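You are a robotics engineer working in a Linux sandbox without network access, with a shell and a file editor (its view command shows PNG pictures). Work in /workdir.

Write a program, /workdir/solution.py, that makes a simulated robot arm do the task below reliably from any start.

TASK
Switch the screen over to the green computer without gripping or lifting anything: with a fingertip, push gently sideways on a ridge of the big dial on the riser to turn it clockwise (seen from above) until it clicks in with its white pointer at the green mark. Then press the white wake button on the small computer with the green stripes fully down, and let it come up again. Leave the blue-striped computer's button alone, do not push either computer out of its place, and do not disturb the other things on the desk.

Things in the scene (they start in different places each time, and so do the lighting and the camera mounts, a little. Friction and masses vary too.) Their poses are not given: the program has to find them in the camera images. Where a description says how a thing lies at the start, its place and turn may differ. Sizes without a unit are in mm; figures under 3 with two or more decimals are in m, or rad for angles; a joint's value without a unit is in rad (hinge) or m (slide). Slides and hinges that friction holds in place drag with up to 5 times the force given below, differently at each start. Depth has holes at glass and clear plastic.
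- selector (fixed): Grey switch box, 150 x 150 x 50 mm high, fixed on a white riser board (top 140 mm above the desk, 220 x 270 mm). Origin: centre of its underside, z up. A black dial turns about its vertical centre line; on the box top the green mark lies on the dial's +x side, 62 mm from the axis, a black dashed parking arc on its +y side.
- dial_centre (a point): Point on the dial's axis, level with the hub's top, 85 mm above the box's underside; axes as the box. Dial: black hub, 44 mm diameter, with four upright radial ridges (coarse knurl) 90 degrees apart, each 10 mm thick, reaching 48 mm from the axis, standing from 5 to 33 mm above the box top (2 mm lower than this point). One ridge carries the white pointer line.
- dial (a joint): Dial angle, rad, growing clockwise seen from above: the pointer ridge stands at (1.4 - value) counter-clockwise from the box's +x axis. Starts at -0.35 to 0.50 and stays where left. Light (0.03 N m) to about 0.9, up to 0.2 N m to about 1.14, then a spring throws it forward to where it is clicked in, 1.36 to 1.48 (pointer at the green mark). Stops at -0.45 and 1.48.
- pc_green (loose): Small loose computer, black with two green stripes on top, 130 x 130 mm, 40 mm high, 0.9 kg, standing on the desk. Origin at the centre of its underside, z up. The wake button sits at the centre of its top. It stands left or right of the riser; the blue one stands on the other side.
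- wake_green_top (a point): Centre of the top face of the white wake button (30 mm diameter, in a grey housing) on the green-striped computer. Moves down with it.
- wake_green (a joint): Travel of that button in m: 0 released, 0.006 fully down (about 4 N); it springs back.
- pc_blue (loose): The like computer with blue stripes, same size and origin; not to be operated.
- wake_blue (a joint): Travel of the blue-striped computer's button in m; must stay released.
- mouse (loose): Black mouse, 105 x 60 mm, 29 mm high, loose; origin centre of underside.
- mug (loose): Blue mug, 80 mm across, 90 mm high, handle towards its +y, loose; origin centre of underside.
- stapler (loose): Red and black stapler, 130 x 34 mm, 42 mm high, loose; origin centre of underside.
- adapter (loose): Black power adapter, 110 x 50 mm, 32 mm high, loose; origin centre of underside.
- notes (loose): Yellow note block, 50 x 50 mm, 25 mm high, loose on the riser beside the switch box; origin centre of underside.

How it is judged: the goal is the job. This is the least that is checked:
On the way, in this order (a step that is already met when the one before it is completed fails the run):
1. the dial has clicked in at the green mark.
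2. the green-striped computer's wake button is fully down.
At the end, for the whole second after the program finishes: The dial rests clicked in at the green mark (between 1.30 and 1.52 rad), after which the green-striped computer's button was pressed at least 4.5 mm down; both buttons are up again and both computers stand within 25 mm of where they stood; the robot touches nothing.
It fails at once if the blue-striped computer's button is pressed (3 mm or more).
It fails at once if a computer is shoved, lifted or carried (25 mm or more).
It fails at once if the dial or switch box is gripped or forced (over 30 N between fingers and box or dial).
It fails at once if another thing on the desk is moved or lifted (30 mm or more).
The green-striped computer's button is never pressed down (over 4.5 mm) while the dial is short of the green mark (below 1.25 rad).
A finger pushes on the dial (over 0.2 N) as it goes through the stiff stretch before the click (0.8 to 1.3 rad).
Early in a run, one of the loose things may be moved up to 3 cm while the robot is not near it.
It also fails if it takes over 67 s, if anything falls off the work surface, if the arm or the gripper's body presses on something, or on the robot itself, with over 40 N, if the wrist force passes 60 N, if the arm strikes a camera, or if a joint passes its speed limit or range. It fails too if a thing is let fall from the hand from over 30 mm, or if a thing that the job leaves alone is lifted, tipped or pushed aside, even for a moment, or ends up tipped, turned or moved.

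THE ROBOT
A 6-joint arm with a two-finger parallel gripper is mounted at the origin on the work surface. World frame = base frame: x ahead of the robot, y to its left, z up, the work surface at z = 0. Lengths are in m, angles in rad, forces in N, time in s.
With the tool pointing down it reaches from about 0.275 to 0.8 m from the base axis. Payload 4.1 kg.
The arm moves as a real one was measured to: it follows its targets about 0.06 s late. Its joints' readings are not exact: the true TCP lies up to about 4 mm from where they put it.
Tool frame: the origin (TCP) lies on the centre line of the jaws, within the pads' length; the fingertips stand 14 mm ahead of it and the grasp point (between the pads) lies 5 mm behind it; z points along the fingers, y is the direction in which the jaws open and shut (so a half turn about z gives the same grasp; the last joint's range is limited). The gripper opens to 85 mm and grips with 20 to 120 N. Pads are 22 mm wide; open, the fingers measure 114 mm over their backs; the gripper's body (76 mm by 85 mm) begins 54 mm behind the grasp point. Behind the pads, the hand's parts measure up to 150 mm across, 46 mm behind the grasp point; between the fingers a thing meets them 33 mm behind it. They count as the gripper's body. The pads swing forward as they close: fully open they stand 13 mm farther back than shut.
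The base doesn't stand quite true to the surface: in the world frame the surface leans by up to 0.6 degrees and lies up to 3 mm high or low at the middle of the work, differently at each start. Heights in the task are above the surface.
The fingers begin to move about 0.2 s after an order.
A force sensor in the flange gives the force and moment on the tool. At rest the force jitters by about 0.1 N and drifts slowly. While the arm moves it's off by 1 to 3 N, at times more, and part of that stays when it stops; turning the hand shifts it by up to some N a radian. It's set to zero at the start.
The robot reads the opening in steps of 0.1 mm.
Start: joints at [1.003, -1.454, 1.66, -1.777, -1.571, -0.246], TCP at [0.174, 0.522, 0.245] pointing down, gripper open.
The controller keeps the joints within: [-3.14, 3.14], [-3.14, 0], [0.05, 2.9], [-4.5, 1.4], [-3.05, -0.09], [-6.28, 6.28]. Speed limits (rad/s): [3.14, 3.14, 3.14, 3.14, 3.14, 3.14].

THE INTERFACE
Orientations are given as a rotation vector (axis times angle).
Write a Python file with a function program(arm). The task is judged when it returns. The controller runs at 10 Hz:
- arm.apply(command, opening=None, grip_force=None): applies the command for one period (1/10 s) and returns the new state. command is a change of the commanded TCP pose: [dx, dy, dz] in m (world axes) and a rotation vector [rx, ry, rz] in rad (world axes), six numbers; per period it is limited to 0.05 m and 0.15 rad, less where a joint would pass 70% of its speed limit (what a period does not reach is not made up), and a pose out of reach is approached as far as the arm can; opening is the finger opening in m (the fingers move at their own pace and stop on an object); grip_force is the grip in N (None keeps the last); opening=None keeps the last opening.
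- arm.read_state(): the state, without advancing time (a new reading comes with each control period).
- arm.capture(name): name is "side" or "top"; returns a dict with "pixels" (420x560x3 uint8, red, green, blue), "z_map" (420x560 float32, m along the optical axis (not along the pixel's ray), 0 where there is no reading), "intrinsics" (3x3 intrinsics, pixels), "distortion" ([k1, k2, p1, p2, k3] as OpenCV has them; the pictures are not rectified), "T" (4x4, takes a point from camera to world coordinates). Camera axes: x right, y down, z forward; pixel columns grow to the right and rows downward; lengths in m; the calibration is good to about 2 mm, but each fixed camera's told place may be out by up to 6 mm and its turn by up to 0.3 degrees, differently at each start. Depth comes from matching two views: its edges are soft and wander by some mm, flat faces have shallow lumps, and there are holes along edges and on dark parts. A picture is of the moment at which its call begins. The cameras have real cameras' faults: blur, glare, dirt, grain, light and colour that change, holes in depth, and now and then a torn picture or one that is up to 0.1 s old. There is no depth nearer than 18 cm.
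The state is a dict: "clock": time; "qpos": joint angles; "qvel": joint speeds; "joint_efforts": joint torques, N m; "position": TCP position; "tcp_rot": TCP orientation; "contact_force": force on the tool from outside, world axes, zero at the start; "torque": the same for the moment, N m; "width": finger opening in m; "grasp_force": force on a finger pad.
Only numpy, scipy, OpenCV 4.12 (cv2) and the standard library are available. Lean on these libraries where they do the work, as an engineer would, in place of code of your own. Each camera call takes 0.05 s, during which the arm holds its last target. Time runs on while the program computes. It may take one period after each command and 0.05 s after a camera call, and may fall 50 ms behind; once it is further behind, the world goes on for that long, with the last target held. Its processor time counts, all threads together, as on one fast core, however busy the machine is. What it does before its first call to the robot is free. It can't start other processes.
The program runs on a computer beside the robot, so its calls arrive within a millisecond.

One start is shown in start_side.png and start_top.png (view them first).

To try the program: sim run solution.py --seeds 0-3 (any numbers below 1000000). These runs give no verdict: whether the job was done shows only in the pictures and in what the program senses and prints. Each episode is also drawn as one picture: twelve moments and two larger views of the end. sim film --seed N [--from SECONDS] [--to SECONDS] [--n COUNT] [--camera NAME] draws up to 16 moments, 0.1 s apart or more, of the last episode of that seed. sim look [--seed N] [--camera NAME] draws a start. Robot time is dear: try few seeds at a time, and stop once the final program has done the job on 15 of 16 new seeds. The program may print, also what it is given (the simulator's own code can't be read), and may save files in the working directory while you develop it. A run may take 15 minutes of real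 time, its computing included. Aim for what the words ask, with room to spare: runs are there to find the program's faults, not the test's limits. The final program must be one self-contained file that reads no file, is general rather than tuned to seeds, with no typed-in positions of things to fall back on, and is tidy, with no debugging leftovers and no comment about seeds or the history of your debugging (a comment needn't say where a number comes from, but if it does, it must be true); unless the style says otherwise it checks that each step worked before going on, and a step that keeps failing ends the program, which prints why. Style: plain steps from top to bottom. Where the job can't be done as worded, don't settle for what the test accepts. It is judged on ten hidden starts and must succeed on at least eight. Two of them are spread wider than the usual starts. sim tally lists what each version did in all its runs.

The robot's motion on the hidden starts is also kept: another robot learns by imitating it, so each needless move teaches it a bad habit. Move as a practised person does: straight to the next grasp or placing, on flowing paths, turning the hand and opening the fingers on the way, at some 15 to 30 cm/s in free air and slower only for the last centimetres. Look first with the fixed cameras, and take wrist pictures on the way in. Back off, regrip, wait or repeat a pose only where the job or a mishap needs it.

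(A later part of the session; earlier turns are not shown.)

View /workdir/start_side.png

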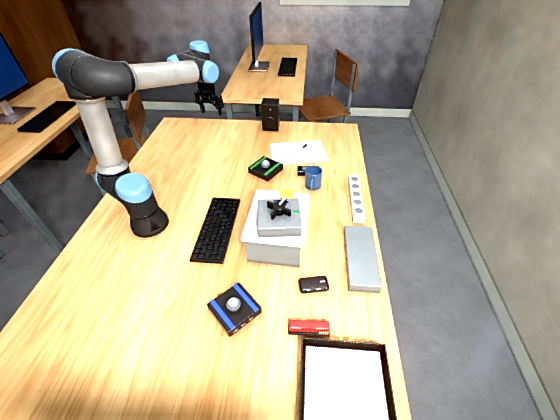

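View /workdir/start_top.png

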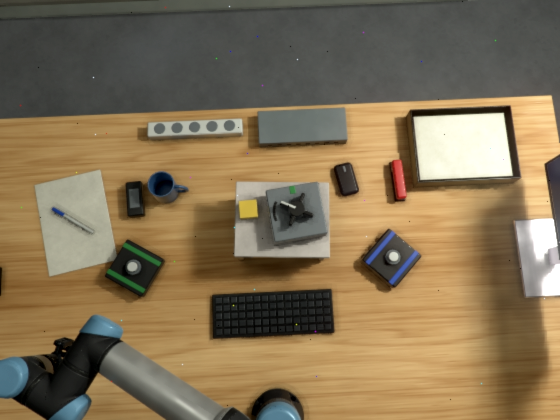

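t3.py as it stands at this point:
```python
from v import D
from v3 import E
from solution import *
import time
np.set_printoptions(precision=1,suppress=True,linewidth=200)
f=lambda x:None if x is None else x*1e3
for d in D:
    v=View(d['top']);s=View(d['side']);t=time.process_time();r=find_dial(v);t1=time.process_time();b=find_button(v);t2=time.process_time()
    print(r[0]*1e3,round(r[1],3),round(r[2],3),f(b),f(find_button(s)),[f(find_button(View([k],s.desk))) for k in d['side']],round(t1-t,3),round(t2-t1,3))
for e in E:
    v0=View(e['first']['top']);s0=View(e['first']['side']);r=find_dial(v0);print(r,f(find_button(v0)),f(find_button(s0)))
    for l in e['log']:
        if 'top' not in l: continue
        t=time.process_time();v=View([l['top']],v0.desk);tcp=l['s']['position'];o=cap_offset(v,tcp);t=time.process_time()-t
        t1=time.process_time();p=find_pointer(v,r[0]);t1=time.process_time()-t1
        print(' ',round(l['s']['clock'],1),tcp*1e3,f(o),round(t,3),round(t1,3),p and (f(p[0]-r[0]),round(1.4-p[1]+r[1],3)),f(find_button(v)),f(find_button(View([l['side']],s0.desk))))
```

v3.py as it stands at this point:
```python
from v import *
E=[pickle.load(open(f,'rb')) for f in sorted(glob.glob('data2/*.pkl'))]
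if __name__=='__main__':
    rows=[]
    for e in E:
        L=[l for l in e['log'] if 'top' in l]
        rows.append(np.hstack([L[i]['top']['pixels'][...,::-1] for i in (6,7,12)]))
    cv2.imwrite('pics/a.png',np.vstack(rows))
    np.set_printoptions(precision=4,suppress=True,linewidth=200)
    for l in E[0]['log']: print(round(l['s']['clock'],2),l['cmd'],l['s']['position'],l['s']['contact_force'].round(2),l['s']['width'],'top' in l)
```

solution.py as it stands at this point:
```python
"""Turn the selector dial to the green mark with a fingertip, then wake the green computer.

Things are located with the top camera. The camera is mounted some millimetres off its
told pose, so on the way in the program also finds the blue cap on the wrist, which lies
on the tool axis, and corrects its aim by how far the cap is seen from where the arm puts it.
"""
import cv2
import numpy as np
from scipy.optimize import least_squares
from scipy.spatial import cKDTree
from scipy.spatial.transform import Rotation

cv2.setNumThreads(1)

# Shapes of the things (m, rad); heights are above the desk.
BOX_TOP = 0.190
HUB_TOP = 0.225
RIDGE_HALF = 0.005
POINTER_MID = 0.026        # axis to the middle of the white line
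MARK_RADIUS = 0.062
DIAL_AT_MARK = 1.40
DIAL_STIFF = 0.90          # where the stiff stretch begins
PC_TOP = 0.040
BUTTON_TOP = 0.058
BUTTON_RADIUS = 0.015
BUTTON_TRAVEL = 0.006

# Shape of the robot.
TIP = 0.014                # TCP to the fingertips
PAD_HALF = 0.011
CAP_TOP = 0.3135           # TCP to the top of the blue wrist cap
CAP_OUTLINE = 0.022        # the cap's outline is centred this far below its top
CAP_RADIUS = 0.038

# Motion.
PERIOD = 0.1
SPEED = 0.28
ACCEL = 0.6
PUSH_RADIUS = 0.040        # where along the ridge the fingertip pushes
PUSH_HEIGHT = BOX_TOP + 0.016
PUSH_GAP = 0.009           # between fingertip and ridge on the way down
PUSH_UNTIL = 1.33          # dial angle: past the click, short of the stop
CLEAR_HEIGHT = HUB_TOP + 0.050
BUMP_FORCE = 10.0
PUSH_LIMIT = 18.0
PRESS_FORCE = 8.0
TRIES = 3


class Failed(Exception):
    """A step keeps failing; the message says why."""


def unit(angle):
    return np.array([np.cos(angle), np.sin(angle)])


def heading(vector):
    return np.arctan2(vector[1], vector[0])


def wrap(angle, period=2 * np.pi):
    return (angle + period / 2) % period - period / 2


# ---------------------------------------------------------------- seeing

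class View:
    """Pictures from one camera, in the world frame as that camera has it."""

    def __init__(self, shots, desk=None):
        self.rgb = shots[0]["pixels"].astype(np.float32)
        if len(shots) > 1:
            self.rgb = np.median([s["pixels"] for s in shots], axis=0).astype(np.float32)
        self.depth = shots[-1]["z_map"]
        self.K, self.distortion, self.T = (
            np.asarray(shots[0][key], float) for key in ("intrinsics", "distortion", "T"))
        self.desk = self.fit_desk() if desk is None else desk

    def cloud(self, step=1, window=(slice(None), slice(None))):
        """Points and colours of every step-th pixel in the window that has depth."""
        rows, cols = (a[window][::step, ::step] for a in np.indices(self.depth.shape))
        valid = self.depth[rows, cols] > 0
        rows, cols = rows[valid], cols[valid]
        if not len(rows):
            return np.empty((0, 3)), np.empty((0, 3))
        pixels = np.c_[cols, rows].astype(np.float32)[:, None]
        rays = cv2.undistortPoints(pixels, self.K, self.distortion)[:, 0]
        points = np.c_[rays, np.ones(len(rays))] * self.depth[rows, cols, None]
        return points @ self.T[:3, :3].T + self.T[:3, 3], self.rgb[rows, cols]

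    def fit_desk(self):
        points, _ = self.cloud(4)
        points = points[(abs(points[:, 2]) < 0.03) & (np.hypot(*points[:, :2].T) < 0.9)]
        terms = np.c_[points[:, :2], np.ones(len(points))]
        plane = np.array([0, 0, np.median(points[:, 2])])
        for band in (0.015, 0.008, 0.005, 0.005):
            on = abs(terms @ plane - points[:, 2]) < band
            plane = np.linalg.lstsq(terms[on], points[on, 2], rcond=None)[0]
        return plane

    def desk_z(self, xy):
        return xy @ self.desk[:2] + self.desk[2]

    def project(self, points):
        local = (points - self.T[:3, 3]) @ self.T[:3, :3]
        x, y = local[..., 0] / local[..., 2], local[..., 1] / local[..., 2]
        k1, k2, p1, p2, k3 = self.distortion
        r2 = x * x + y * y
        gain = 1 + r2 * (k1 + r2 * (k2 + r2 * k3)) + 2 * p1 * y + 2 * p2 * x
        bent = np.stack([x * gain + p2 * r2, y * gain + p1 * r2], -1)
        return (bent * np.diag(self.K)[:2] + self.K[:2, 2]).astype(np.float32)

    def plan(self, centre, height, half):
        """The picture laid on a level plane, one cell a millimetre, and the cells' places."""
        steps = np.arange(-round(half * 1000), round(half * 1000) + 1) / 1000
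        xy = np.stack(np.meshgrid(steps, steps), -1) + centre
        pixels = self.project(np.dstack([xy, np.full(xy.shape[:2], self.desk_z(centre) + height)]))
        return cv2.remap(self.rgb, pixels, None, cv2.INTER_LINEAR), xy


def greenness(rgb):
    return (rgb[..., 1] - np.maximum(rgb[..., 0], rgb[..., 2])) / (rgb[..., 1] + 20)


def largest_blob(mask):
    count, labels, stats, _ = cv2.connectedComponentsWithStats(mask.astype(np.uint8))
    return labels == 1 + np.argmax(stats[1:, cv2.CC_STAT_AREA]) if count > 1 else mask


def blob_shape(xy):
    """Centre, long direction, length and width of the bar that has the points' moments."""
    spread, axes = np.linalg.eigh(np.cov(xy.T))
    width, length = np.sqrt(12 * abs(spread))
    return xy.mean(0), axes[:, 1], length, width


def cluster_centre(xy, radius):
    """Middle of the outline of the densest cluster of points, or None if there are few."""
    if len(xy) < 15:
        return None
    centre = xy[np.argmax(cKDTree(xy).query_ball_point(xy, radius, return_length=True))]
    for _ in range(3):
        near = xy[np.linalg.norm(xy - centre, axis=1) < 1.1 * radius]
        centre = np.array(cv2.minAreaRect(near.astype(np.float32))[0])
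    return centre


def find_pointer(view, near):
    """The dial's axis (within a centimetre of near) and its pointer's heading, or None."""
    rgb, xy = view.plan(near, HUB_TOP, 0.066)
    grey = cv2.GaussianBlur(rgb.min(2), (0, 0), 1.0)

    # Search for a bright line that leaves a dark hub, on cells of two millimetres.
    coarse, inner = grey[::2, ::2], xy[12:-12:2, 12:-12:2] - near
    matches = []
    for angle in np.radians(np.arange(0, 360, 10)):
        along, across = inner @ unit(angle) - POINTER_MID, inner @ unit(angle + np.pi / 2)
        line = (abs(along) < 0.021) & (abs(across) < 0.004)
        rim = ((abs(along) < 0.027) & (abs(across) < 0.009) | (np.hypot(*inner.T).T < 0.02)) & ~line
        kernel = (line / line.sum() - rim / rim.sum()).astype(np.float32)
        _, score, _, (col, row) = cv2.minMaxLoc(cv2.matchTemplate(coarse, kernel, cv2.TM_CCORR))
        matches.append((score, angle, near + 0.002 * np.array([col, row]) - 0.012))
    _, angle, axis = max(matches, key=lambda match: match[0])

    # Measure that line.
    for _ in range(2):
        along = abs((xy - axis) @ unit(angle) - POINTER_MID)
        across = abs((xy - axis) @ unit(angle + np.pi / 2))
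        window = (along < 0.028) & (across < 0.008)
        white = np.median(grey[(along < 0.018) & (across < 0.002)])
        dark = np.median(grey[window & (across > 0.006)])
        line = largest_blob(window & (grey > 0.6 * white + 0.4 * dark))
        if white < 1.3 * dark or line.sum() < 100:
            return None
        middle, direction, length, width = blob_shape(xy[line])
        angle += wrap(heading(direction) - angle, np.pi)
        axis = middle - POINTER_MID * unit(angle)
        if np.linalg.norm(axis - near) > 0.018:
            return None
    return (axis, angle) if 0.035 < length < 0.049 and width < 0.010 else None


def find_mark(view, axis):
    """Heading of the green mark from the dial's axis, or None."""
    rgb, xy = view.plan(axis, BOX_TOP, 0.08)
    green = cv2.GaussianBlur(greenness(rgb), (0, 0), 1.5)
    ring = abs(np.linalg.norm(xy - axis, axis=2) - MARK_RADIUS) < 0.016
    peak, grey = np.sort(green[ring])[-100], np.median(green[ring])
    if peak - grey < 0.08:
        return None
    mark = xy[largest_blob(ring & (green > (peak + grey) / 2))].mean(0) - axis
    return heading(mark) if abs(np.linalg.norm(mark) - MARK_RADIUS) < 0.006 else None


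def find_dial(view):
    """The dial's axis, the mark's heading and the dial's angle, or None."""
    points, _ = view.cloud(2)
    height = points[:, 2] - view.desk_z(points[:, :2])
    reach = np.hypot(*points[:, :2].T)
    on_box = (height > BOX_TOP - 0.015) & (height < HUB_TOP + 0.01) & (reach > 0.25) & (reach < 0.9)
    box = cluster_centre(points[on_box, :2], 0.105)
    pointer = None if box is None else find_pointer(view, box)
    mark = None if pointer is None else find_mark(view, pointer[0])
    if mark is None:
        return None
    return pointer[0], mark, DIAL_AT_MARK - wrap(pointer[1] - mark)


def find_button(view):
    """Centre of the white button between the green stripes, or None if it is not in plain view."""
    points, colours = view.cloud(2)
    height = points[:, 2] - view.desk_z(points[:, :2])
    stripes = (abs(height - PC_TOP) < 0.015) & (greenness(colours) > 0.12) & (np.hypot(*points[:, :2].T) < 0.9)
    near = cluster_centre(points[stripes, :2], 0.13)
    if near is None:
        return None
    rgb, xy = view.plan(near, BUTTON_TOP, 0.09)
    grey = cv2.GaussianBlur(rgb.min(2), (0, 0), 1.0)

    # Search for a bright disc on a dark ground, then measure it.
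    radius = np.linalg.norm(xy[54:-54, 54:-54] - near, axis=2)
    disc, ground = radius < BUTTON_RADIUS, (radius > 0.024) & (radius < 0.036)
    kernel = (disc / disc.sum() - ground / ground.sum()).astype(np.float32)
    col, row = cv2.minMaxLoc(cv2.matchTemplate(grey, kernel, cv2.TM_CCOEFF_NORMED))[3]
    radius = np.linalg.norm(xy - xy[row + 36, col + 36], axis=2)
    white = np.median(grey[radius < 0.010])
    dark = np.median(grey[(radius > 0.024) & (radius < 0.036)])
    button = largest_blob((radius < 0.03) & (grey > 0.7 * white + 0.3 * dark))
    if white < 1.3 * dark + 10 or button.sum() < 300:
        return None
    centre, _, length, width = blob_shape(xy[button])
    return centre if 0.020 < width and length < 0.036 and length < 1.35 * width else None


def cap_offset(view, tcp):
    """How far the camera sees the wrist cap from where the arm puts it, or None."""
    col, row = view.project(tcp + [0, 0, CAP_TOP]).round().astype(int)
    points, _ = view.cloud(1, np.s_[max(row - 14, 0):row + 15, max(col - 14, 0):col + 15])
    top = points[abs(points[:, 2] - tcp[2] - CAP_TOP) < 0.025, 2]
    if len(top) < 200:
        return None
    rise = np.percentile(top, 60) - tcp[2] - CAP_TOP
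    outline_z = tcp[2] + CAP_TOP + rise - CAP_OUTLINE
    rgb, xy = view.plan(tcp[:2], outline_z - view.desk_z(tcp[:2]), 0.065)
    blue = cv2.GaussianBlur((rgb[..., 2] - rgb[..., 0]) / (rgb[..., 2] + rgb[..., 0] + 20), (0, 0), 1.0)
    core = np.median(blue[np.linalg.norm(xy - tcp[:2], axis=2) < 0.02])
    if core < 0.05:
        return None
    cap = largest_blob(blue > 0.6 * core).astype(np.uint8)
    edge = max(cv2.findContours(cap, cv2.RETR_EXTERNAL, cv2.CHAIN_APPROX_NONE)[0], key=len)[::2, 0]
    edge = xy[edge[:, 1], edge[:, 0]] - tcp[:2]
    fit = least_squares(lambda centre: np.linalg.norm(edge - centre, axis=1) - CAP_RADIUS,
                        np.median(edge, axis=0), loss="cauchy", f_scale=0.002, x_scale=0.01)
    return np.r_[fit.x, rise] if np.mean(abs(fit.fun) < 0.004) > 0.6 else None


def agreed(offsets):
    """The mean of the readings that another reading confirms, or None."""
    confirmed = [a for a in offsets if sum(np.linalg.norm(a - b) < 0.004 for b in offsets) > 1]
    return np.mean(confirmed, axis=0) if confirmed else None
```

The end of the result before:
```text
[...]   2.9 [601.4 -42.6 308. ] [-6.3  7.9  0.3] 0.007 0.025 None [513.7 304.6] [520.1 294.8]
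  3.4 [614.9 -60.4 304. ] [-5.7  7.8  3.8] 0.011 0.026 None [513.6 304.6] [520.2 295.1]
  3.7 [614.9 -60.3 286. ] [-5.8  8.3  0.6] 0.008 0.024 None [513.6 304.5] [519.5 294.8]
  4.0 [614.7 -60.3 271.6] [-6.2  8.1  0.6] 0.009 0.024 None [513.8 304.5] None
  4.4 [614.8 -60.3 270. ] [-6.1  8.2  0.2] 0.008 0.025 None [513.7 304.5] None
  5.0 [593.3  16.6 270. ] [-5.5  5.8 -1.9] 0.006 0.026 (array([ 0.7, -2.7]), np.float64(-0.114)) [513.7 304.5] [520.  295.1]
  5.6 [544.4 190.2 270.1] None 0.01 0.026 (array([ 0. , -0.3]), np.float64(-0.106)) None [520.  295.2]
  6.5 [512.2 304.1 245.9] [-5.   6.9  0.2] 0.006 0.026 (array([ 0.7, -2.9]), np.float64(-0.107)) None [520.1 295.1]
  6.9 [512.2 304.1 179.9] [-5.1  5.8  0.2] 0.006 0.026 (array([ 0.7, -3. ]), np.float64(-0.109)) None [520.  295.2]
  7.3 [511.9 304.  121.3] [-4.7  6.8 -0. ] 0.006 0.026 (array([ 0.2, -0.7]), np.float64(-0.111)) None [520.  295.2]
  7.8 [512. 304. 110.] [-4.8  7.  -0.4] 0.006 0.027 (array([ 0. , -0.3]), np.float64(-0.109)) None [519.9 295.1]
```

```bash
cd /workdir; python3 - <<'E'
s=open('solution.py').read()
s=s.replace('''        dark = np.median(grey[window & (across > 0.006)])
        line = largest_blob(window & (grey > 0.6 * white + 0.4 * dark))
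        if white < 1.3 * dark or line.sum() < 100:''','''        ground = np.percentile(grey[window & ((across > 0.006) | (along > 0.025))], 90)
        line = largest_blob(window & (grey > (white + ground) / 2))
        if white < 1.1 * ground or line.sum() < 100:''')
s=s.replace("0.035 < length < 0.049","0.033 < length < 0.049")
s=s.replace('''    return centre if 0.020 < width and length < 0.036 and length < 1.35 * width else None
''','''    if width < 0.020 or length > min(0.036, 1.35 * width):
        return None

    # It is the right computer only if a green stripe runs on either side of the button.
    rgb, xy = view.plan(centre, PC_TOP, 0.06)
    green = greenness(cv2.GaussianBlur(rgb, (0, 0), 2.0))
    radius = np.linalg.norm(xy - centre, axis=2)
    case = np.median(green[(radius > 0.026) & (radius < 0.036)])
    stripe = (radius > 0.036) & (radius < 0.06) & (green > max(case + 0.06, 0.10))
    return centre if (stripe & stripe[::-1, ::-1]).sum() > 400 else None
''')
a=s.index('    core = np.median(blue');b=s.index('def agreed')
s=s[:a]+'''    radius = np.linalg.norm(xy - tcp[:2], axis=2)
    core = np.median(blue[radius < 0.02])
    if core < 0.05:
        return None

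    # The outline is where the blue falls off; a circle is fitted to it.
    blue = np.clip(blue / core, 0, 1).astype(np.float32)
    ring = radius[20:-20, 20:-20] - CAP_RADIUS
    kernel = (-ring * np.exp(-(ring / 0.003) ** 2)).astype(np.float32)
    col, row = cv2.minMaxLoc(cv2.matchTemplate(blue, kernel - kernel.mean(), cv2.TM_CCORR))[3]
    rays = unit(np.radians(np.arange(0, 360, 5))).T
    radii = np.arange(CAP_RADIUS - 0.008, CAP_RADIUS + 0.008, 0.0005)
    cells = np.array([col + 45, row + 45]) + 1000 * rays[:, None] * radii[:, None]
    fall = -np.gradient(cv2.remap(blue, cells.astype(np.float32), None, cv2.INTER_LINEAR), axis=1)
    guess = xy[row + 45, col + 45] - tcp[:2]
    edge = guess + rays * radii[fall.argmax(1), None]
    fit = least_squares(lambda c: np.linalg.norm(edge - c[:2], axis=1) - c[2],
                        [*guess, CAP_RADIUS], loss="soft_l1", f_scale=0.001, x_scale=0.01)
    return np.r_[fit.x[:2], rise] if np.mean(abs(fit.fun) < 0.003) > 0.7 else None


'''+s[b:]
open('solution.py','w').write(s)
E
python3 t3.py | sed 's/np.float64//g; s/array//g'
```

```text
[531.2 -17.2] 0.299 0.47 [405.2 438.3] [408.5 446.9] [([408.5, 446.9]), ([408.5, 446.7]), ([408.4, 446.9])] 0.038 0.018
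[644.9 -60.6] 0.304 -0.106 [514.1 304.4] [520.2 294.7] [([520.2, 294.6]), ([520.2, 294.7]), ([520.2, 294.6])] 0.038 0.017
[ 675.9 -122. ] 0.045 -0.246 [ 386.5 -385. ] [ 380.7 -385.1] [([ 380.5, -385.1]), ([ 380.7, -385.1]), ([ 380.7, -385. ])] 0.038 0.019
[622.8 -69. ] -0.089 0.089 [ 436.6 -432.3] [ 435.8 -430.3] [([ 435.8, -430.3]), ([ 435.9, -430.3]), ([ 435.8, -430.3])] 0.036 0.017
[ 673.2 -152.9] -0.179 0.449 [418.8 289. ] None [None, None, None] 0.037 0.017
[564.6  95.4] -0.083 -0.126 [ 386.1 -289.3] [ 386.6 -288.6] [([ 386.7, -288.6]), ([ 386.6, -288.8]), ([ 386.7, -288.5])] 0.037 0.019
[602.5  75.6] -0.254 -0.205 [407.1 367.8] None [None, None, None] 0.036 0.018
[587.6 -79.7] -0.125 -0.248 [ 304.2 -324.7] [ 306.7 -315.2] [([ 306.7, -315.3]), ([ 306.7, -315.2]), ([ 306.9, -315. ])] 0.036 0.018
(([ 0.5, -0. ]), (0.3005781574783297), (0.4674418114892691)) [405.3 438.3] [408.4 446.9]
  1.8 [375.4 190.9 285.1] [-0.6 -6.   8.2] 0.007 0.021 (([-0. , -0.1]), (0.467)) [405.2 438.2] [408.5 446.8]
  2.4 [459.6  51.7 301.8] [-0.7 -4.6  7.2] 0.006 0.021 None [405.2 438.4] None
  2.8 [491.2  -0.7 308. ] [-1.2 -3.9  8.1] 0.006 0.02 None [405.1 438.3] None
  3.3 [501.3 -17.2 304. ] [-0.9 -4.   7.5] 0.006 0.02 None [405.2 438.2] None
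  3.6 [501.2 -17.2 286. ] [-0.8 -4.1  7.3] 0.006 0.02 None [405.1 438.3] None
  3.9 [501.1 -17.2 271.7] [-0.6 -4.   6.8] 0.007 0.022 None [405.2 438.3] None
  4.3 [501.2 -17.2 270. ] [-0.5 -3.9  6.9] 0.006 0.02 None [405.1 438.3] None
  4.9 [478.6  78.6 270. ] [-0.6 -4.8  7.5] 0.006 0.022 (([0.1, 0.3]), (0.468)) [405.2 438.4] None
  5.5 [426.6 294.4 270.1] [ 1.  -4.5  6.8] 0.006 0.021 (([-0.1, -0.2]), (0.469)) None [408.5 446.8]
  6.4 [392.2 436.2 245.9] [ 2.5 -5.2  5.5] 0.006 0.021 (([ 0.1, -0.1]), (0.467)) None [408.5 447.5]
  6.8 [392.2 436.1 179.9] [ 2.5 -5.7  6.6] 0.006 0.021 (([ 0.1, -0.1]), (0.467)) None [408.6 447.3]
  7.2 [391.9 435.9 121.3] [ 2.2 -6.7  9.3] 0.006 0.021 (([-0. , -0.2]), (0.468)) None [408.6 447.5]
  7.7 [392.1 436.  110. ] [ 2.2 -5.7  6.3] 0.006 0.022 (([-0. , -0.2]), (0.468)) None [408.5 447.5]
(([ 0.7, -0.2]), (-0.17375408092558323), (0.4479285837117888)) [418.7 288.8] None
  1.8 [462.5 107.4 285.3] [-4.2 -1.9 -7.7] 0.006 0.021 (([-0.3, -0.2]), (0.454)) [418.8 289.3] None
  2.4 [583.1 -67.1 301.9] [-3.9 -2.8 -6.8] 0.007 0.021 None [418.6 289.1] None
  2.8 [ 628.5 -132.7  308. ] [-3.6 -2.3 -6.5] 0.006 0.02 None [418.4 289. ] [415.5 290.4]
  3.3 [ 642.9 -153.4  304. ] [-3.  -2.2 -7.9] 0.006 0.02 None [418.6 289. ] [415.4 290. ]
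  3.6 [ 642.8 -153.3  286. ] [-4.  -1.9 -5.7] 0.006 0.02 None [418.7 288.9] [415.  290.2]
  3.9 [ 642.7 -153.2  271.6] [-3.6 -2.1 -6.3] 0.006 0.02 None [418.6 288.9] [415.2 290. ]
  4.3 [ 642.8 -153.3  270. ] [-3.8 -2.1 -6.4] 0.006 0.02 None [418.6 289. ] [415.1 290.3]
  4.9 [598.2 -60.  270. ] [-3.3 -4.2 -7. ] 0.006 0.021 (([-2. , -2.1]), (0.443)) [418.5 289.2] None
  5.5 [496.9 150.5 270.1] [-5.3 -3.3 -6. ] 0.006 0.023 (([-0.3, -0.2]), (0.454)) [419.2 289.1] None
  6.4 [430.3 288.1 245.8] [-2.8 -1.3 -6.6] 0.006 0.021 (([-0.2, -0.2]), (0.452)) None None
  6.8 [430.2 288.1 179.9] [-3.1 -1.5 -7.4] 0.006 0.021 (([-0.3, -0.2]), (0.455)) None None
  7.2 [429.9 287.9 121.3] [-3.1 -2.  -6.2] 0.006 0.021 (([-0.3, -0.2]), (0.454)) None None
  7.7 [430. 288. 110.] [-3.2 -1.8 -7.8] 0.006 0.021 (([-0.3, -0.2]), (0.454)) None None
(([ 0.6, -0.1]), (-0.0886875372208224), (0.08864490047410234)) [ 436.6 -432.3] [ 435.8 -430.3]
  1.9 [431.9 159.3 285.2] [4.3 0.8 7.8] 0.006 0.021 (([-0. , -0.3]), (0.085)) [ 436.7 -432.4] [ 435.9 -430.3]
  2.5 [539.7   6.7 301.8] [3.8 0.6 8.7] 0.006 0.022 None [ 436.7 -432.8] [ 435.8 -430.7]
  2.9 [580.3 -50.8 308. ] [4.6 1.  9. ] 0.006 0.02 None [ 436.3 -432.4] [ 435.9 -430.4]
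  3.4 [593.2 -68.9 304. ] [4.9 0.7 9.5] 0.006 0.021 None [ 436.5 -432.4] [ 435.9 -430.4]
  3.7 [593.1 -68.8 286. ] [5.3 0.5 8.3] 0.006 0.02 None [ 436.4 -432.2] [ 435.8 -430.4]
  4.0 [593.  -68.8 271.7] [5.3 0.7 9.3] 0.006 0.02 None [ 436.6 -432.3] [ 435.8 -430.4]
  4.4 [593.1 -68.8 270. ] [5.3 0.5 8.4] 0.006 0.02 None [ 436.6 -432.5] [ 435.8 -430.4]
  5.0 [ 559.7 -139.2  270. ] [ 4.  -0.   7.8] 0.006 0.022 (([0.1, 0.3]), (0.091)) [ 436.5 -432.5] [ 435.9 -430.4]
  5.6 [ 484. -298.  270.] [16.  25.9  7.6] 0.006 0.021 (([-0.1,  0.2]), (0.09)) None [ 435.8 -430.4]
  6.5 [ 434.2 -402.2  246. ] [4.7 2.3 6.1] 0.006 0.021 (([-0.2, -0. ]), (0.093)) None [ 435.9 -430.4]
  6.9 [ 434.1 -402.2  179.9] [4.9 2.4 4.5] 0.006 0.021 (([-0.1,  0.1]), (0.09)) None [ 435.9 -430.3]
  7.3 [ 433.9 -401.9  121.3] [5.  2.3 5.7] 0.006 0.022 (([0.1, 0.1]), (0.087)) None [ 435.8 -430.3]
  7.8 [ 434. -402.  110.] [5.  2.4 5.2] 0.006 0.022 (([-0.2, -0.2]), (0.091)) None [ 436.4 -429.7]
(([ 0.6, -0.1]), (0.30606580011658385), (-0.10378969136362004)) [514.  304.4] [520.2 294.7]
  1.9 [445.2 164.5 285.2] [-5.5  8.  -0. ] 0.006 0.022 (([ 0.7, -2.6]), (-0.101)) None [519.9 295.3]
  2.5 [558.7  14.1 301.8] [-5.6  8.  -1.5] 0.006 0.021 (([0. , 0.2]), (-0.1)) [513.6 304.6] None
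  2.9 [601.4 -42.6 308. ] [-5.4  8.2  0.3] 0.006 0.02 None [513.7 304.6] [520.1 294.8]
  3.4 [614.9 -60.4 304. ] [-5.9  8.   3.8] 0.006 0.02 None [513.6 304.6] [520.2 295.1]
  3.7 [614.9 -60.3 286. ] [-5.5  8.2  0.6] 0.006 0.019 None [513.6 304.5] [519.5 294.8]
  4.0 [614.7 -60.3 271.6] [-5.5  8.   0.6] 0.006 0.02 None [513.8 304.5] None
  4.4 [614.8 -60.3 270. ] [-5.5  8.   0.2] 0.006 0.02 None [513.7 304.5] None
  5.0 [593.3  16.6 270. ] [-4.7  6.4 -1.9] 0.006 0.021 (([ 0.5, -2.5]), (-0.103)) [513.7 304.5] [520.  295.1]
  5.6 [544.4 190.2 270.1] [-5.4  9.1  0.1] 0.006 0.022 (([-0. , -0.4]), (-0.099)) None [520.  295.2]
  6.5 [512.2 304.1 245.9] [-4.6  7.   0.2] 0.006 0.021 (([ 0.8, -3.4]), (-0.101)) None [520.1 295.1]
  6.9 [512.2 304.1 179.9] [-4.9  7.1  0.2] 0.006 0.021 (([ 0.6, -2.2]), (-0.104)) None [520.  295.2]
  7.3 [511.9 304.  121.3] [-4.6  7.4 -0. ] 0.006 0.021 (([ 0.2, -0.5]), (-0.104)) None [520.  295.2]
  7.8 [512. 304. 110.] [-4.8  7.6 -0.4] 0.006 0.022 (([ 0.1, -0.3]), (-0.102)) None [519.9 295.1]
```

```bash
cd /workdir; cat > t4.py <<'E'
from v3 import E
from solution import *
e=E[3];v0=View(e['first']['top']);r=find_dial(v0);L=[l for l in e['log'] if 'top' in l]
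R=[]
for v in [v0]+[View([L[i]['top']],v0.desk) for i in (0,1,9,12)]:
    im=v.plan(r[0],HUB_TOP,.06)[0];p=find_pointer(v,r[0]);im=cv2.resize(im[...,::-1].astype('u1'),None,fx=3,fy=3,interpolation=0)
    for k in (0,.047):
        q=((p[0]+k*unit(p[1])-r[0])*1000+60.5)*3;cv2.circle(im,tuple(q.astype(int)),2,(0,0,255),-1)
    R.append(im)
cv2.imwrite('pics/a.png',np.hstack(R))
E
python3 t4.py
```

View /workdir/pics/a.png

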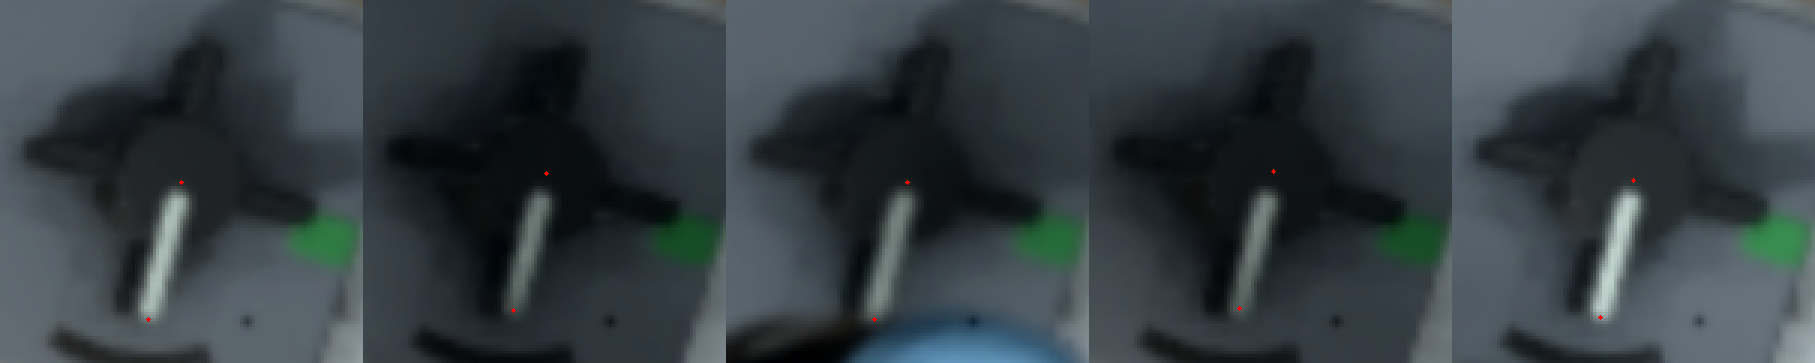

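```bash
cd /workdir; python3 - <<'E'
s=open('solution.py').read()
a=s.index('    # Measure that line.');b=s.index('def find_mark')
s=s[:a]+'''    # Measure that line: its direction from its shape, its ends from where the brightness steps.
    for _ in range(2):
        along = abs((xy - axis) @ unit(angle) - POINTER_MID)
        across = abs((xy - axis) @ unit(angle + np.pi / 2))
        white = np.median(grey[(along < 0.018) & (across < 0.002)])
        ground = np.percentile(grey[(along < 0.022) & (abs(across - 0.007) < 0.001)], 75)
        line = largest_blob((along < 0.019) & (across < 0.007) & (grey > (white + ground) / 2))
        if white < 1.25 * ground or line.sum() < 120:
            return None
        middle, direction, _, width = blob_shape(xy[line])
        angle += wrap(heading(direction) - angle, np.pi)
        steps = np.arange(-0.032, 0.032, 0.0005)
        cells = 1000 * (middle + steps[:, None] * unit(angle) - xy[0, 0])
        slope = gaussian_filter1d(map_coordinates(grey, cells.T[::-1], order=1, mode="nearest"), 3, order=1)
        inner_end = steps[np.argmax(slope * (steps < -0.01))]
        outer_end = steps[np.argmin(slope * (steps > 0.01))]
        axis = middle + ((inner_end + outer_end) / 2 - POINTER_MID) * unit(angle)
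        if np.linalg.norm(axis - near) > 0.018:
            return None
    return (axis, angle) if 0.036 < outer_end - inner_end < 0.049 and width < 0.010 else None


'''+s[b:]
s=s.replace("from scipy.optimize","from scipy.ndimage import gaussian_filter1d, map_coordinates\nfrom scipy.optimize")
s+='''

# ---------------------------------------------------------------- moving

class Hand:
    """Leads the shut fingertips, pointing down, along paths given in the top camera's frame."""

    def __init__(self, arm):
        self.arm = arm
        self.state = arm.read_state()
        self.target = np.array(self.state["position"])
        self.turn = Rotation.from_rotvec(self.state["tcp_rot"])
        self.yaw = heading(self.turn.apply([0, 1, 0]))   # heading of the jaws' direction
        self.tip = self.target - [0, 0, TIP]
        self.offset = np.zeros(3)                        # camera's frame minus the arm's
        self.offset_goal = np.zeros(3)

    @property
    def force(self):
        return np.array(self.state["contact_force"])

    @property
    def actual_tip(self):
        return self.state["position"] + self.offset - [0, 0, TIP]

    def step(self, tip, yaw=None):
        """Command one period; a new camera offset is eased in."""
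        self.tip = np.array(tip)
        self.yaw = self.yaw if yaw is None else yaw
        self.offset = self.offset + np.clip(self.offset_goal - self.offset, -0.003, 0.003)
        target = self.tip - self.offset + [0, 0, TIP]
        turn = Rotation.from_euler("xz", [np.pi, self.yaw + np.pi / 2])
        command = np.r_[target - self.target, (turn * self.turn.inv()).as_rotvec()]
        self.state = self.arm.apply(command, opening=0.0, grip_force=20)
        self.target, self.turn = target, turn

    def follow(self, corners, yaw=None, end_speed=0.0, rounding=0.06):
        """Flow past the corners to the last one, turning to yaw. Yields the way still to go."""
        path = rounded(np.array([self.tip, *corners]), rounding)
        way = np.r_[0, np.cumsum(np.linalg.norm(np.diff(path, axis=0), axis=1))]
        first_yaw, swing = self.yaw, 0.0 if yaw is None else yaw - self.yaw
        speed = np.minimum(SPEED, np.sqrt(np.minimum(
            2 * ACCEL * way + 1e-4, 2 * BRAKE * (way[-1] - way) + end_speed ** 2 + 1e-4)))
        clock = np.r_[0, np.cumsum(2 * np.diff(way) / (speed[1:] + speed[:-1]))]
        count = int(np.ceil(max(clock[-1], abs(swing) / TURN_SPEED + 0.3) / PERIOD))
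        for i in range(1, count + 1):
            done = np.interp(clock[-1] * i / count, clock, way)
            share = min(1, i / max(count - 3, 1))
            self.step([np.interp(done, way, c) for c in path.T],
                      first_yaw + swing * share ** 2 * (3 - 2 * share))
            yield way[-1] - done

    def go(self, corners, yaw=None):
        for _ in self.follow(corners, yaw):
            pass


def rounded(corners, radius):
    """Closely spaced points along a polyline whose corners are cut by curves."""
    t = np.linspace(0, 1, 40)[1:, None]
    path = [corners[:1]]
    for before, corner, after in zip(corners, corners[1:], corners[2:]):
        enter, leave = (corner + (p - corner) * min(0.5, radius / (np.linalg.norm(p - corner) + 1e-9))
                        for p in (before, after))
        path.append(path[-1][-1] * (1 - t) + enter * t)
        path.append(enter * (1 - t) ** 2 + 2 * corner * t * (1 - t) + leave * t ** 2)
    path.append(path[-1][-1] * (1 - t) + corners[-1] * t)
    return np.vstack(path)
'''
s=s.replace("ACCEL = 0.6\n","ACCEL = 0.6\nBRAKE = 0.25\nTURN_SPEED = 0.8\n")
open('lib.py','w').write(s)
E
cp lib.py solution.py; python3 t3.py | sed 's/np.float64//g; s/array//g' | cut -c1-100
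cat > exp2.py <<'E'

def program(arm):
    hand=Hand(arm)
    top=View([arm.capture("top") for _ in range(3)])
    axis,mark,angle=find_dial(top);button=find_button(top);print(axis,mark,angle,button)
    def at(xy,h): return np.r_[xy,top.desk_z(xy)+h]
    def pose(a):
        ridge=mark+DIAL_AT_MARK-a+np.pi
        return at(axis+PUSH_RADIUS*unit(ridge)+(RIDGE_HALF+PAD_HALF)*unit(ridge+np.pi/2),PUSH_HEIGHT),ridge
    a=angle-PUSH_GAP/PUSH_RADIUS
    entry,ridge=pose(a);half=hand.yaw+wrap(ridge-hand.yaw,np.pi)-ridge
    def fly(corners,yaw,marks,es):
        offs=[];marks=list(marks)
        for left in hand.follow(corners,yaw,end_speed=es):
            if marks and left<marks[0]:
                marks.pop(0);tcp=hand.state['position'];v=View([arm.capture('top')],top.desk);o=cap_offset(v,tcp)
                p=find_pointer(v,axis);print('off',None if o is None else (o*1e3).round(1),p and (((p[0]-axis)*1e3).round(1),1.4-wrap(p[1]-mark)))
                if o is not None: offs.append(o)
                if agreed(offs) is not None: hand.offset_goal=agreed(offs)
    fly([at(entry[:2],CLEAR_HEIGHT+.01),entry],ridge+half,(.25,.17,.11),.02)
    while a<1.42:
        a+=.11 if a<.8 else .04
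        p,r=pose(a);hand.step(p,r+half)
        f=hand.force;print('a %.2f tan %.1f rad %.1f z %.1f'%(a,f[:2]@unit(r+np.pi/2),f[:2]@unit(r),f[2]))
        if np.linalg.norm(f)>PUSH_LIMIT: break
    b2=find_button(View([arm.capture('top')],top.desk));print(b2)
    if b2 is not None: button=b2
    yaw=hand.yaw+wrap(heading(axis-button)+np.pi/2-hand.yaw,np.pi)
    fly([at(hand.tip[:2],CLEAR_HEIGHT),at(button,.21),at(button,BUTTON_TOP+.008)],yaw,(.24,.17,.11),.02)
    f0=hand.force
    for i in range(40):
        f=hand.force[2]-f0[2]
        hand.step(hand.tip-[0,0,.001 if f<3 else .0005]);print('h %.1f cmd %.1f f %.1f'%(1e3*(hand.actual_tip[2]-top.desk_z(button)),1e3*(hand.tip[2]-top.desk_z(button)),hand.force[2]-f0[2]),hand.force.round(1))
        if hand.force[2]-f0[2]>10: break
    hand.go([hand.tip+[0,0,.05]])
E
cat > rec.py <<'E'

_program=program
def program(arm):
    import pickle,time
    log=[]
    class W:
        def read_state(s): return arm.read_state()
        def apply(s,c,**k):
            st=arm.apply(c,**k);log.append(('a',np.array(c),st));return st
        def capture(s,n):
            st=arm.read_state();c=arm.capture(n);log.append(('c',n,c,st));return c
    try: _program(W())
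    finally:
        log.append(('c','top',arm.capture('top'),arm.read_state()))
        pickle.dump(log,open('/workdir/data3/%d.pkl'%int(time.time()*1000),'wb'))
E
mkdir -p data3; cat lib.py exp2.py rec.py > e.py; sim run e.py --seeds 0-2
```

```text
[530.9 -18.7] 0.32 0.485 [405.2 438.3] [408.5 446.9] [([408.5, 446.9]), ([408.5, 446.7]), ([408.4, 4
[644.8 -61.4] 0.316 -0.085 [514.1 304.4] [520.2 294.7] [([520.2, 294.6]), ([520.2, 294.7]), ([520.2,
[ 676.  -122.4] 0.053 -0.238 [ 386.5 -385. ] [ 380.7 -385.1] [([ 380.5, -385.1]), ([ 380.7, -385.1])
[622.5 -69.8] -0.077 0.104 [ 436.6 -432.3] [ 435.8 -430.3] [([ 435.8, -430.3]), ([ 435.9, -430.3]), 
[ 673.5 -152.9] -0.179 0.446 [418.8 289. ] None [None, None, None] 0.032 0.016
[564.4  94.4] -0.065 -0.108 [ 386.1 -289.3] [ 386.6 -288.6] [([ 386.7, -288.6]), ([ 386.6, -288.8]),
[602.4  75.4] -0.249 -0.2 [407.1 367.8] None [None, None, None] 0.039 0.016
[587.8 -80. ] -0.12 -0.254 [ 304.2 -324.7] [ 306.7 -315.2] [([ 306.7, -315.3]), ([ 306.7, -315.2]), 
(([ 0.5, -0. ]), (0.318738966810035), (0.4890996375664627)) [405.3 438.3] [408.4 446.9]
  1.8 [375.4 190.9 285.1] [-0.6 -6.   8.2] 0.006 0.02 (([ 0. , -0.1]), (0.487)) [405.2 438.2] [408.5
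  2.4 [459.6  51.7 301.8] [-0.7 -4.6  7.2] 0.006 0.023 None [405.2 438.4] None
  2.8 [491.2  -0.7 308. ] [-1.2 -3.9  8.1] 0.008 0.023 None [405.1 438.3] None
  3.3 [501.3 -17.2 304. ] [-0.9 -4.   7.5] 0.006 0.018 None [405.2 438.2] None
  3.6 [501.2 -17.2 286. ] [-0.8 -4.1  7.3] 0.006 0.019 None [405.1 438.3] None
  3.9 [501.1 -17.2 271.7] [-0.6 -4.   6.8] 0.01 0.026 None [405.2 438.3] None
  4.3 [501.2 -17.2 270. ] [-0.5 -3.9  6.9] 0.007 0.021 None [405.1 438.3] None
  4.9 [478.6  78.6 270. ] [-0.6 -4.8  7.5] 0.006 0.022 (([-0.1, -0.3]), (0.49)) [405.2 438.4] None
  5.5 [426.6 294.4 270.1] [ 1.  -4.5  6.8] 0.007 0.029 (([-0.,  0.]), (0.49)) None [408.5 446.8]
  6.4 [392.2 436.2 245.9] [ 2.5 -5.2  5.5] 0.008 0.03 (([ 0.1, -0.1]), (0.486)) None [408.5 447.5]
  6.8 [392.2 436.1 179.9] [ 2.5 -5.7  6.6] 0.007 0.029 (([-0. , -0.2]), (0.488)) None [408.6 447.3]
  7.2 [391.9 435.9 121.3] [ 2.2 -6.7  9.3] 0.008 0.03 (([-0.1, -0.1]), (0.492)) None [408.6 447.5]
  7.7 [392.1 436.  110. ] [ 2.2 -5.7  6.3] 0.008 0.026 (([-0. , -0.2]), (0.489)) None [408.5 447.5]
(([ 0.7, -0.2]), (-0.18260223536676964), (0.4459913995727649)) [418.7 288.8] None
  1.8 [462.5 107.4 285.3] [-4.2 -1.9 -7.7] 0.008 0.027 (([-0.1, -0. ]), (0.449)) [418.8 289.3] None
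  2.4 [583.1 -67.1 301.9] [-3.9 -2.8 -6.8] 0.007 0.023 None [418.6 289.1] None
  2.8 [ 628.5 -132.7  308. ] [-3.6 -2.3 -6.5] 0.005 0.019 None [418.4 289. ] [415.5 290.4]
  3.3 [ 642.9 -153.4  304. ] [-3.  -2.2 -7.9] 0.005 0.018 None [418.6 289. ] [415.4 290. ]
  3.6 [ 642.8 -153.3  286. ] [-4.  -1.9 -5.7] 0.007 0.024 None [418.7 288.9] [415.  290.2]
  3.9 [ 642.7 -153.2  271.6] [-3.6 -2.1 -6.3] 0.007 0.024 None [418.6 288.9] [415.2 290. ]
  4.3 [ 642.8 -153.3  270. ] [-3.8 -2.1 -6.4] 0.007 0.022 None [418.6 289. ] [415.1 290.3]
  4.9 [598.2 -60.  270. ] [-3.3 -4.2 -7. ] 0.007 0.026 (([-1.9, -3.5]), (0.393)) [418.5 289.2] None
  5.5 [496.9 150.5 270.1] [-5.3 -3.3 -6. ] 0.005 0.019 (([-0., -0.]), (0.447)) [419.2 289.1] None
  6.4 [430.3 288.1 245.8] [-2.8 -1.3 -6.6] 0.005 0.02 (([-0. , -0.1]), (0.446)) None None
  6.8 [430.2 288.1 179.9] [-3.1 -1.5 -7.4] 0.006 0.02 (([-0.1, -0.1]), (0.443)) None None
  7.2 [429.9 287.9 121.3] [-3.1 -2.  -6.2] 0.006 0.021 (([-0.2, -0.2]), (0.443)) None None
  7.7 [430. 288. 110.] [-3.2 -1.8 -7.8] 0.006 0.02 (([ 0.1, -0.1]), (0.441)) None None
(([ 0.6, -0.1]), (-0.07784982007067484), (0.10195154139143314)) [ 436.6 -432.3] [ 435.8 -430.3]
  1.9 [431.9 159.3 285.2] [4.3 0.8 7.8] 0.007 0.023 (([ 0.1, -0.4]), (0.096)) [ 436.7 -432.4] [ 435.
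  2.5 [539.7   6.7 301.8] [3.8 0.6 8.7] 0.005 0.024 None [ 436.7 -432.8] [ 435.8 -430.7]
  2.9 [580.3 -50.8 308. ] [4.6 1.  9. ] 0.007 0.023 None [ 436.3 -432.4] [ 435.9 -430.4]
  3.4 [593.2 -68.9 304. ] [4.9 0.7 9.5] 0.006 0.022 None [ 436.5 -432.4] [ 435.9 -430.4]
  3.7 [593.1 -68.8 286. ] [5.3 0.5 8.3] 0.006 0.02 None [ 436.4 -432.2] [ 435.8 -430.4]
  4.0 [593.  -68.8 271.7] [5.3 0.7 9.3] 0.005 0.018 None [ 436.6 -432.3] [ 435.8 -430.4]
  4.4 [593.1 -68.8 270. ] [5.3 0.5 8.4] 0.007 0.021 None [ 436.6 -432.5] [ 435.8 -430.4]
  5.0 [ 559.7 -139.2  270. ] [ 4.  -0.   7.8] 0.006 0.019 (([0.1, 0.1]), (0.102)) [ 436.5 -432.5] [ 
  5.6 [ 484. -298.  270.] [16.  25.9  7.6] 0.006 0.022 (([ 0. , -0.2]), (0.1)) None [ 435.8 -430.4]
  6.5 [ 434.2 -402.2  246. ] [4.7 2.3 6.1] 0.006 0.022 (([ 0.1, -0. ]), (0.101)) None [ 435.9 -430.4
  6.9 [ 434.1 -402.2  179.9] [4.9 2.4 4.5] 0.007 0.02 (([ 0. , -0.3]), (0.098)) None [ 435.9 -430.3]
  7.3 [ 433.9 -401.9  121.3] [5.  2.3 5.7] 0.006 0.021 (([ 0.1, -0.4]), (0.096)) None [ 435.8 -430.3
  7.8 [ 434. -402.  110.] [5.  2.4 5.2] 0.005 0.02 (([ 0.1, -0.2]), (0.099)) None [ 436.4 -429.7]
(([ 0.6, -0.1]), (0.3155087357762576), (-0.08964659326780522)) [514.  304.4] [520.2 294.7]
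  1.9 [445.2 164.5 285.2] [-5.5  8.  -0. ] 0.006 0.019 (([ 0.1, -0.8]), (-0.082)) None [519.9 295.3]
  2.5 [558.7  14.1 301.8] [-5.6  8.  -1.5] 0.005 0.019 (([-0. ,  0.1]), (-0.083)) [513.6 304.6] None
  2.9 [601.4 -42.6 308. ] [-5.4  8.2  0.3] 0.007 0.023 None [513.7 304.6] [520.1 294.8]
  3.4 [614.9 -60.4 304. ] [-5.9  8.   3.8] 0.007 0.021 None [513.6 304.6] [520.2 295.1]
  3.7 [614.9 -60.3 286. ] [-5.5  8.2  0.6] 0.006 0.018 None [513.6 304.5] [519.5 294.8]
  4.0 [614.7 -60.3 271.6] [-5.5  8.   0.6] 0.006 0.021 None [513.8 304.5] None
  4.4 [614.8 -60.3 270. ] [-5.5  8.   0.2] 0.006 0.019 None [513.7 304.5] None
  5.0 [593.3  16.6 270. ] [-4.7  6.4 -1.9] 0.005 0.027 (([ 0. , -0.3]), (-0.09)) [513.7 304.5] [520.
  5.6 [544.4 190.2 270.1] [-5.4  9.1  0.1] 0.007 0.026 (([-0.1, -0.2]), (-0.084)) None [520.  295.2]
  6.5 [512.2 304.1 245.9] [-4.6  7.   0.2] 0.008 0.028 (([ 0.2, -0.4]), (-0.088)) None [520.1 295.1]
  6.9 [512.2 304.1 179.9] [-4.9  7.1  0.2] 0.008 0.027 (([ 0.1, -0.3]), (-0.094)) None [520.  295.2]
  7.3 [511.9 304.  121.3] [-4.6  7.4 -0. ] 0.008 0.023 (([-0.1,  0.1]), (-0.09)) None [520.  295.2]
  7.8 [512. 304. 110.] [-4.8  7.6 -0.4] 0.005 0.02 (([-0.1, -0. ]), (-0.087)) None [519.9 295.1]
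seed 0: ran (12.95 s)
  peaks (forces smoothed over 0.04 s; joint_speed as a share of its limit): {'wrist_N': 15.59, 'joint_speed': 0.35}
  printed:
    [ 0.67614293 -0.12264829] 0.05601354277508127 -0.2373489632946364 [ 0.38650902 -0.38505121]
    off [ 4.6 -0.2  1.3] (array([-0.3,  0.3]), np.float64(-0.2245250118224571))
    off [4.1 0.2 0.3] None
    off [ 5.7  0.1 -0.5] None
    a -0.35 tan 2.3 rad 2.5 z 0.0
    a -0.24 tan 3.5 rad 3.3 z -0.4
    a -0.13 tan 6.7 rad 2.2 z -1.0
    a -0.02 tan 6.2 rad 2.9 z -0.5
    a 0.09 tan 6.7 rad 2.1 z -1.5
    a 0.20 tan 7.8 rad 2.0 z -0.8
    a 0.31 tan 8.3 rad 1.8 z -0.9
    a 0.42 tan 7.3 rad 1.8 z -1.8
    a 0.53 tan 9.2 rad 1.8 z -1.9
    a 0.64 tan 9.7 rad 0.5 z -1.6
    a 0.75 tan 8.6 rad 0.7 z -2.2
    a 0.86 tan 9.9 rad 1.4 z -1.2
    a 0.90 tan 9.5 rad 1.2 z -0.8
    a 0.94 tan 10.0 rad 0.9 z -0.2
    a 0.98 tan 12.9 rad -0.6 z -1.4
    a 1.02 tan 14.4 rad -0.6 z -1.2
    a 1.06 tan 13.7 rad -2.0 z -1.4
    a 1.10 tan 13.0 rad -1.4 z -1.7
    a 1.14 tan 13.0 rad -0.8 z -1.5
    a 1.18 tan 12.2 rad 0.4 z -1.4
    a 1.22 tan 11.2 rad 0.4 z -1.5
    a 1.26 tan 10.2 rad 1.2 z -0.9
    a 1.30 tan 10.0 rad 1.1 z -0.4
    a 1.34 tan 9.5 rad -0.1 z 0.2
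    a 1.38 tan 11.3 rad 1.0 z 0.6
    a 1.42 tan 11.5 rad 1.0 z 1.5
    a 1.46 tan 11.0 rad 0.7 z 0.4
    [ 0.38659173 -0.38532529]
    off [2.6 1.6 2.4] (array([-0.2, -0.2]), np.float64(1.4372774939419006))
    off [2.1 1.6 0.6] (array([-0.1, -0.1]), np.float64(1.4395449868457035))
    off [2.  1.8 0.4] (array([-0. , -0.2]), np.float64(1.437001580564103))
    h 65.5 cmd 65.0 f 0.0 [-4.2 -7.8  0.3]
    h 64.6 cmd 64.0 f 1.5 [-4.5 -7.4  1.8]
    h 63.6 cmd 63.0 f 2.2 [-4.6 -7.   2.4]
    h 62.7 cmd 62.0 f 2.3 [-4.8 -6.8  2.6]
    h 61.7 cmd 61.0 f 3.1 [-4.7 -6.9  3.3]
    h 60.9 cmd 60.5 f 3.2 [-5.  -6.4  3.4]
    h 60.4 cmd 60.0 f 3.7 [-4.9 -6.1  3.9]
    h 59.9 cmd 59.5 f 4.0 [-4.7 -6.1  4.3]
    h 59.4 cmd 59.0 f 4.0 [-4.8 -6.1  4.2]
    h 59.0 cmd 58.5 f 8.0 [-6.2 -4.7  8.2]
    h 58.8 cmd 58.0 f 14.9 [-7.9 -1.8 15.2]
seed 1: ran (12.95 s)
  peaks (forces smoothed over 0.04 s; joint_speed as a share of its limit): {'wrist_N': 16.24, 'joint_speed': 0.35}
  printed:
    [ 0.64471845 -0.06133091] 0.31443328334528975 -0.0857624364715508 [0.51394712 0.30427596]
    off [-5.8  7.9 -0.9] (array([ 0.1, -0.1]), np.float64(-0.09103971106224629))
    off [-5.3  8.1 -1.7] None
    off [-5.5  8.5 -1.1] None
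    a -0.20 tan -2.3 rad -0.2 z -0.0
    a -0.09 tan -1.8 rad -0.5 z -0.1
    a 0.02 tan 0.1 rad -0.7 z 0.2
    a 0.13 tan 0.2 rad -1.1 z 0.1
    a 0.24 tan 0.5 rad -0.4 z -0.3
    a 0.35 tan -0.0 rad -0.1 z -1.7
    a 0.46 tan -0.8 rad -1.3 z -0.7
    a 0.57 tan -1.5 rad -1.4 z -1.3
    a 0.68 tan -1.6 rad -0.5 z -0.9
    a 0.79 tan -1.7 rad -1.7 z -1.6
    a 0.90 tan -1.8 rad -0.8 z -1.2
    a 0.94 tan -1.7 rad 0.2 z -1.0
    a 0.98 tan 1.6 rad -1.0 z -2.2
    a 1.02 tan 2.0 rad -1.8 z -2.4
    a 1.06 tan 0.8 rad -2.3 z -3.0
    a 1.10 tan 0.9 rad -2.1 z -3.2
    a 1.14 tan 0.0 rad -1.5 z -2.3
    a 1.18 tan -1.8 rad -0.3 z -1.7
    a 1.22 tan -2.0 rad 1.8 z -0.6
    a 1.26 tan -3.4 rad 1.6 z -0.2
    a 1.30 tan -4.2 rad 2.1 z 0.3
    a 1.34 tan -3.3 rad 1.9 z -0.4
    a 1.38 tan -2.5 rad 1.4 z 0.2
    a 1.42 tan -1.5 rad 1.0 z -0.5
    a 1.46 tan -2.2 rad 0.8 z -0.8
    [0.51361084 0.30445654]
    off [-5.   7.4 -0.1] (array([-0. ,  0.1]), np.float64(1.4763634760209619))
    off [-4.9  6.1  1.9] (array([-0.2,  0.1]), np.float64(1.4785363358739878))
    off [-5.1  6.6  0.9] (array([-0. ,  0.1]), np.float64(1.477412931642887))
    h 65.5 cmd 65.0 f -0.0 [-4.6  3.5  0.6]
    h 64.5 cmd 64.0 f 0.4 [-5.1  3.3  1. ]
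    h 63.6 cmd 63.0 f -0.1 [-5.1  3.3  0.4]
    h 62.6 cmd 62.0 f -0.4 [-4.8  3.5  0.1]
    h 61.7 cmd 61.0 f 1.0 [-5.3  3.3  1.6]
    h 60.7 cmd 60.0 f 2.1 [-5.2  3.   2.7]
    h 59.8 cmd 59.0 f 2.1 [-5.5  2.8  2.7]
    h 58.7 cmd 58.0 f 2.6 [-5.9  3.1  3.2]
    h 57.8 cmd 57.0 f 3.2 [-6.1  3.   3.8]
    h 57.0 cmd 56.5 f 3.3 [-6.   2.9  3.9]
    h 56.5 cmd 56.0 f 3.8 [-6.5  2.8  4.4]
    h 56.1 cmd 55.5 f 9.3 [-9.1  1.9  9.9]
    h 56.0 cmd 55.0 f 15.0 [-11.4   0.9  15.6]
seed 2: ran (12.6 s, 0.05 s of it while the program computed)
  peaks (forces smoothed over 0.04 s; joint_speed as a share of its limit): {'wrist_N': 11.64, 'joint_speed': 0.36}
  printed:
    [ 0.62270634 -0.06988781] -0.07483295410887966 0.10074182305655244 [ 0.43659046 -0.43233611]
    off [4.2 0.3 7.5] (array([0.1, 0.1]), np.float64(0.09858932415367372))
    off [4.3 0.5 7.9] None
    off [4.6 1.3 9. ] None
    a -0.01 tan -0.4 rad 0.5 z -0.0
    a 0.10 tan -1.2 rad 0.9 z -0.3
    a 0.21 tan 1.5 rad 0.1 z -0.8
    a 0.32 tan 2.1 rad 1.5 z -0.9
    a 0.43 tan 3.0 rad 3.2 z -0.0
    a 0.54 tan 2.9 rad 3.8 z -0.3
    a 0.65 tan 2.6 rad 3.7 z -0.7
    a 0.76 tan 2.7 rad 4.5 z -0.5
    a 0.87 tan 2.6 rad 5.3 z -0.0
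    a 0.91 tan 2.7 rad 5.0 z 0.0
    a 0.95 tan 2.4 rad 4.0 z 0.7
    a 0.99 tan 2.3 rad 4.5 z 0.7
    a 1.03 tan 6.0 rad 3.9 z -0.4
    a 1.07 tan 6.6 rad 4.5 z -0.2
    a 1.11 tan 6.5 rad 4.8 z -0.6
    a 1.15 tan 7.0 rad 5.6 z 0.1
    a 1.19 tan 6.3 rad 7.0 z 0.7
    a 1.23 tan 4.4 rad 6.4 z 0.1
    a 1.27 tan 2.7 rad 5.6 z 0.8
    a 1.31 tan 1.2 rad 3.5 z -0.0
    a 1.35 tan 1.8 rad 2.8 z 0.0
    a 1.39 tan 0.5 rad 3.2 z 0.5
    a 1.43 tan 2.9 rad 3.3 z 1.4
    [ 0.43625009 -0.43242189]
    off [5.4 2.2 5.7] (array([0.2, 0.4]), np.float64(1.3909991220670235))
    off [4.7 2.4 6.2] (array([-0.1,  0.4]), np.float64(1.3904731174654708))
    off [4.7 2.9 6.4] (array([-0.1,  0.7]), np.float64(1.4003458661104076))
    h 65.5 cmd 65.0 f -0.5 [-2.   1.1  0.1]
    h 64.5 cmd 64.0 f -0.1 [-2.1  1.   0.5]
    h 63.6 cmd 63.0 f 0.1 [-1.8  0.7  0.7]
    h 62.6 cmd 62.0 f 0.2 [-1.8  0.9  0.8]
    h 61.7 cmd 61.0 f 1.1 [-2.3  1.4  1.7]
    h 60.7 cmd 60.0 f 1.1 [-2.4  1.8  1.8]
    h 59.7 cmd 59.0 f 2.3 [-2.3  1.7  2.9]
    h 58.7 cmd 58.0 f 2.1 [-2.5  1.9  2.7]
    h 57.8 cmd 57.0 f 2.5 [-2.6  1.7  3.2]
    h 56.8 cmd 56.0 f 3.0 [-2.9  2.5  3.7]
    h 56.0 cmd 55.5 f 3.4 [-2.8  2.6  4. ]
    h 55.8 cmd 55.0 f 10.4 [-4.8  5.5 11.1]
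seed 0 drawn, picture: /workdir/pics/film_15_0.png
seed 1 drawn, picture: /workdir/pics/film_15_1.png
seed 2 drawn, picture: /workdir/pics/film_15_2.png
3 run
```

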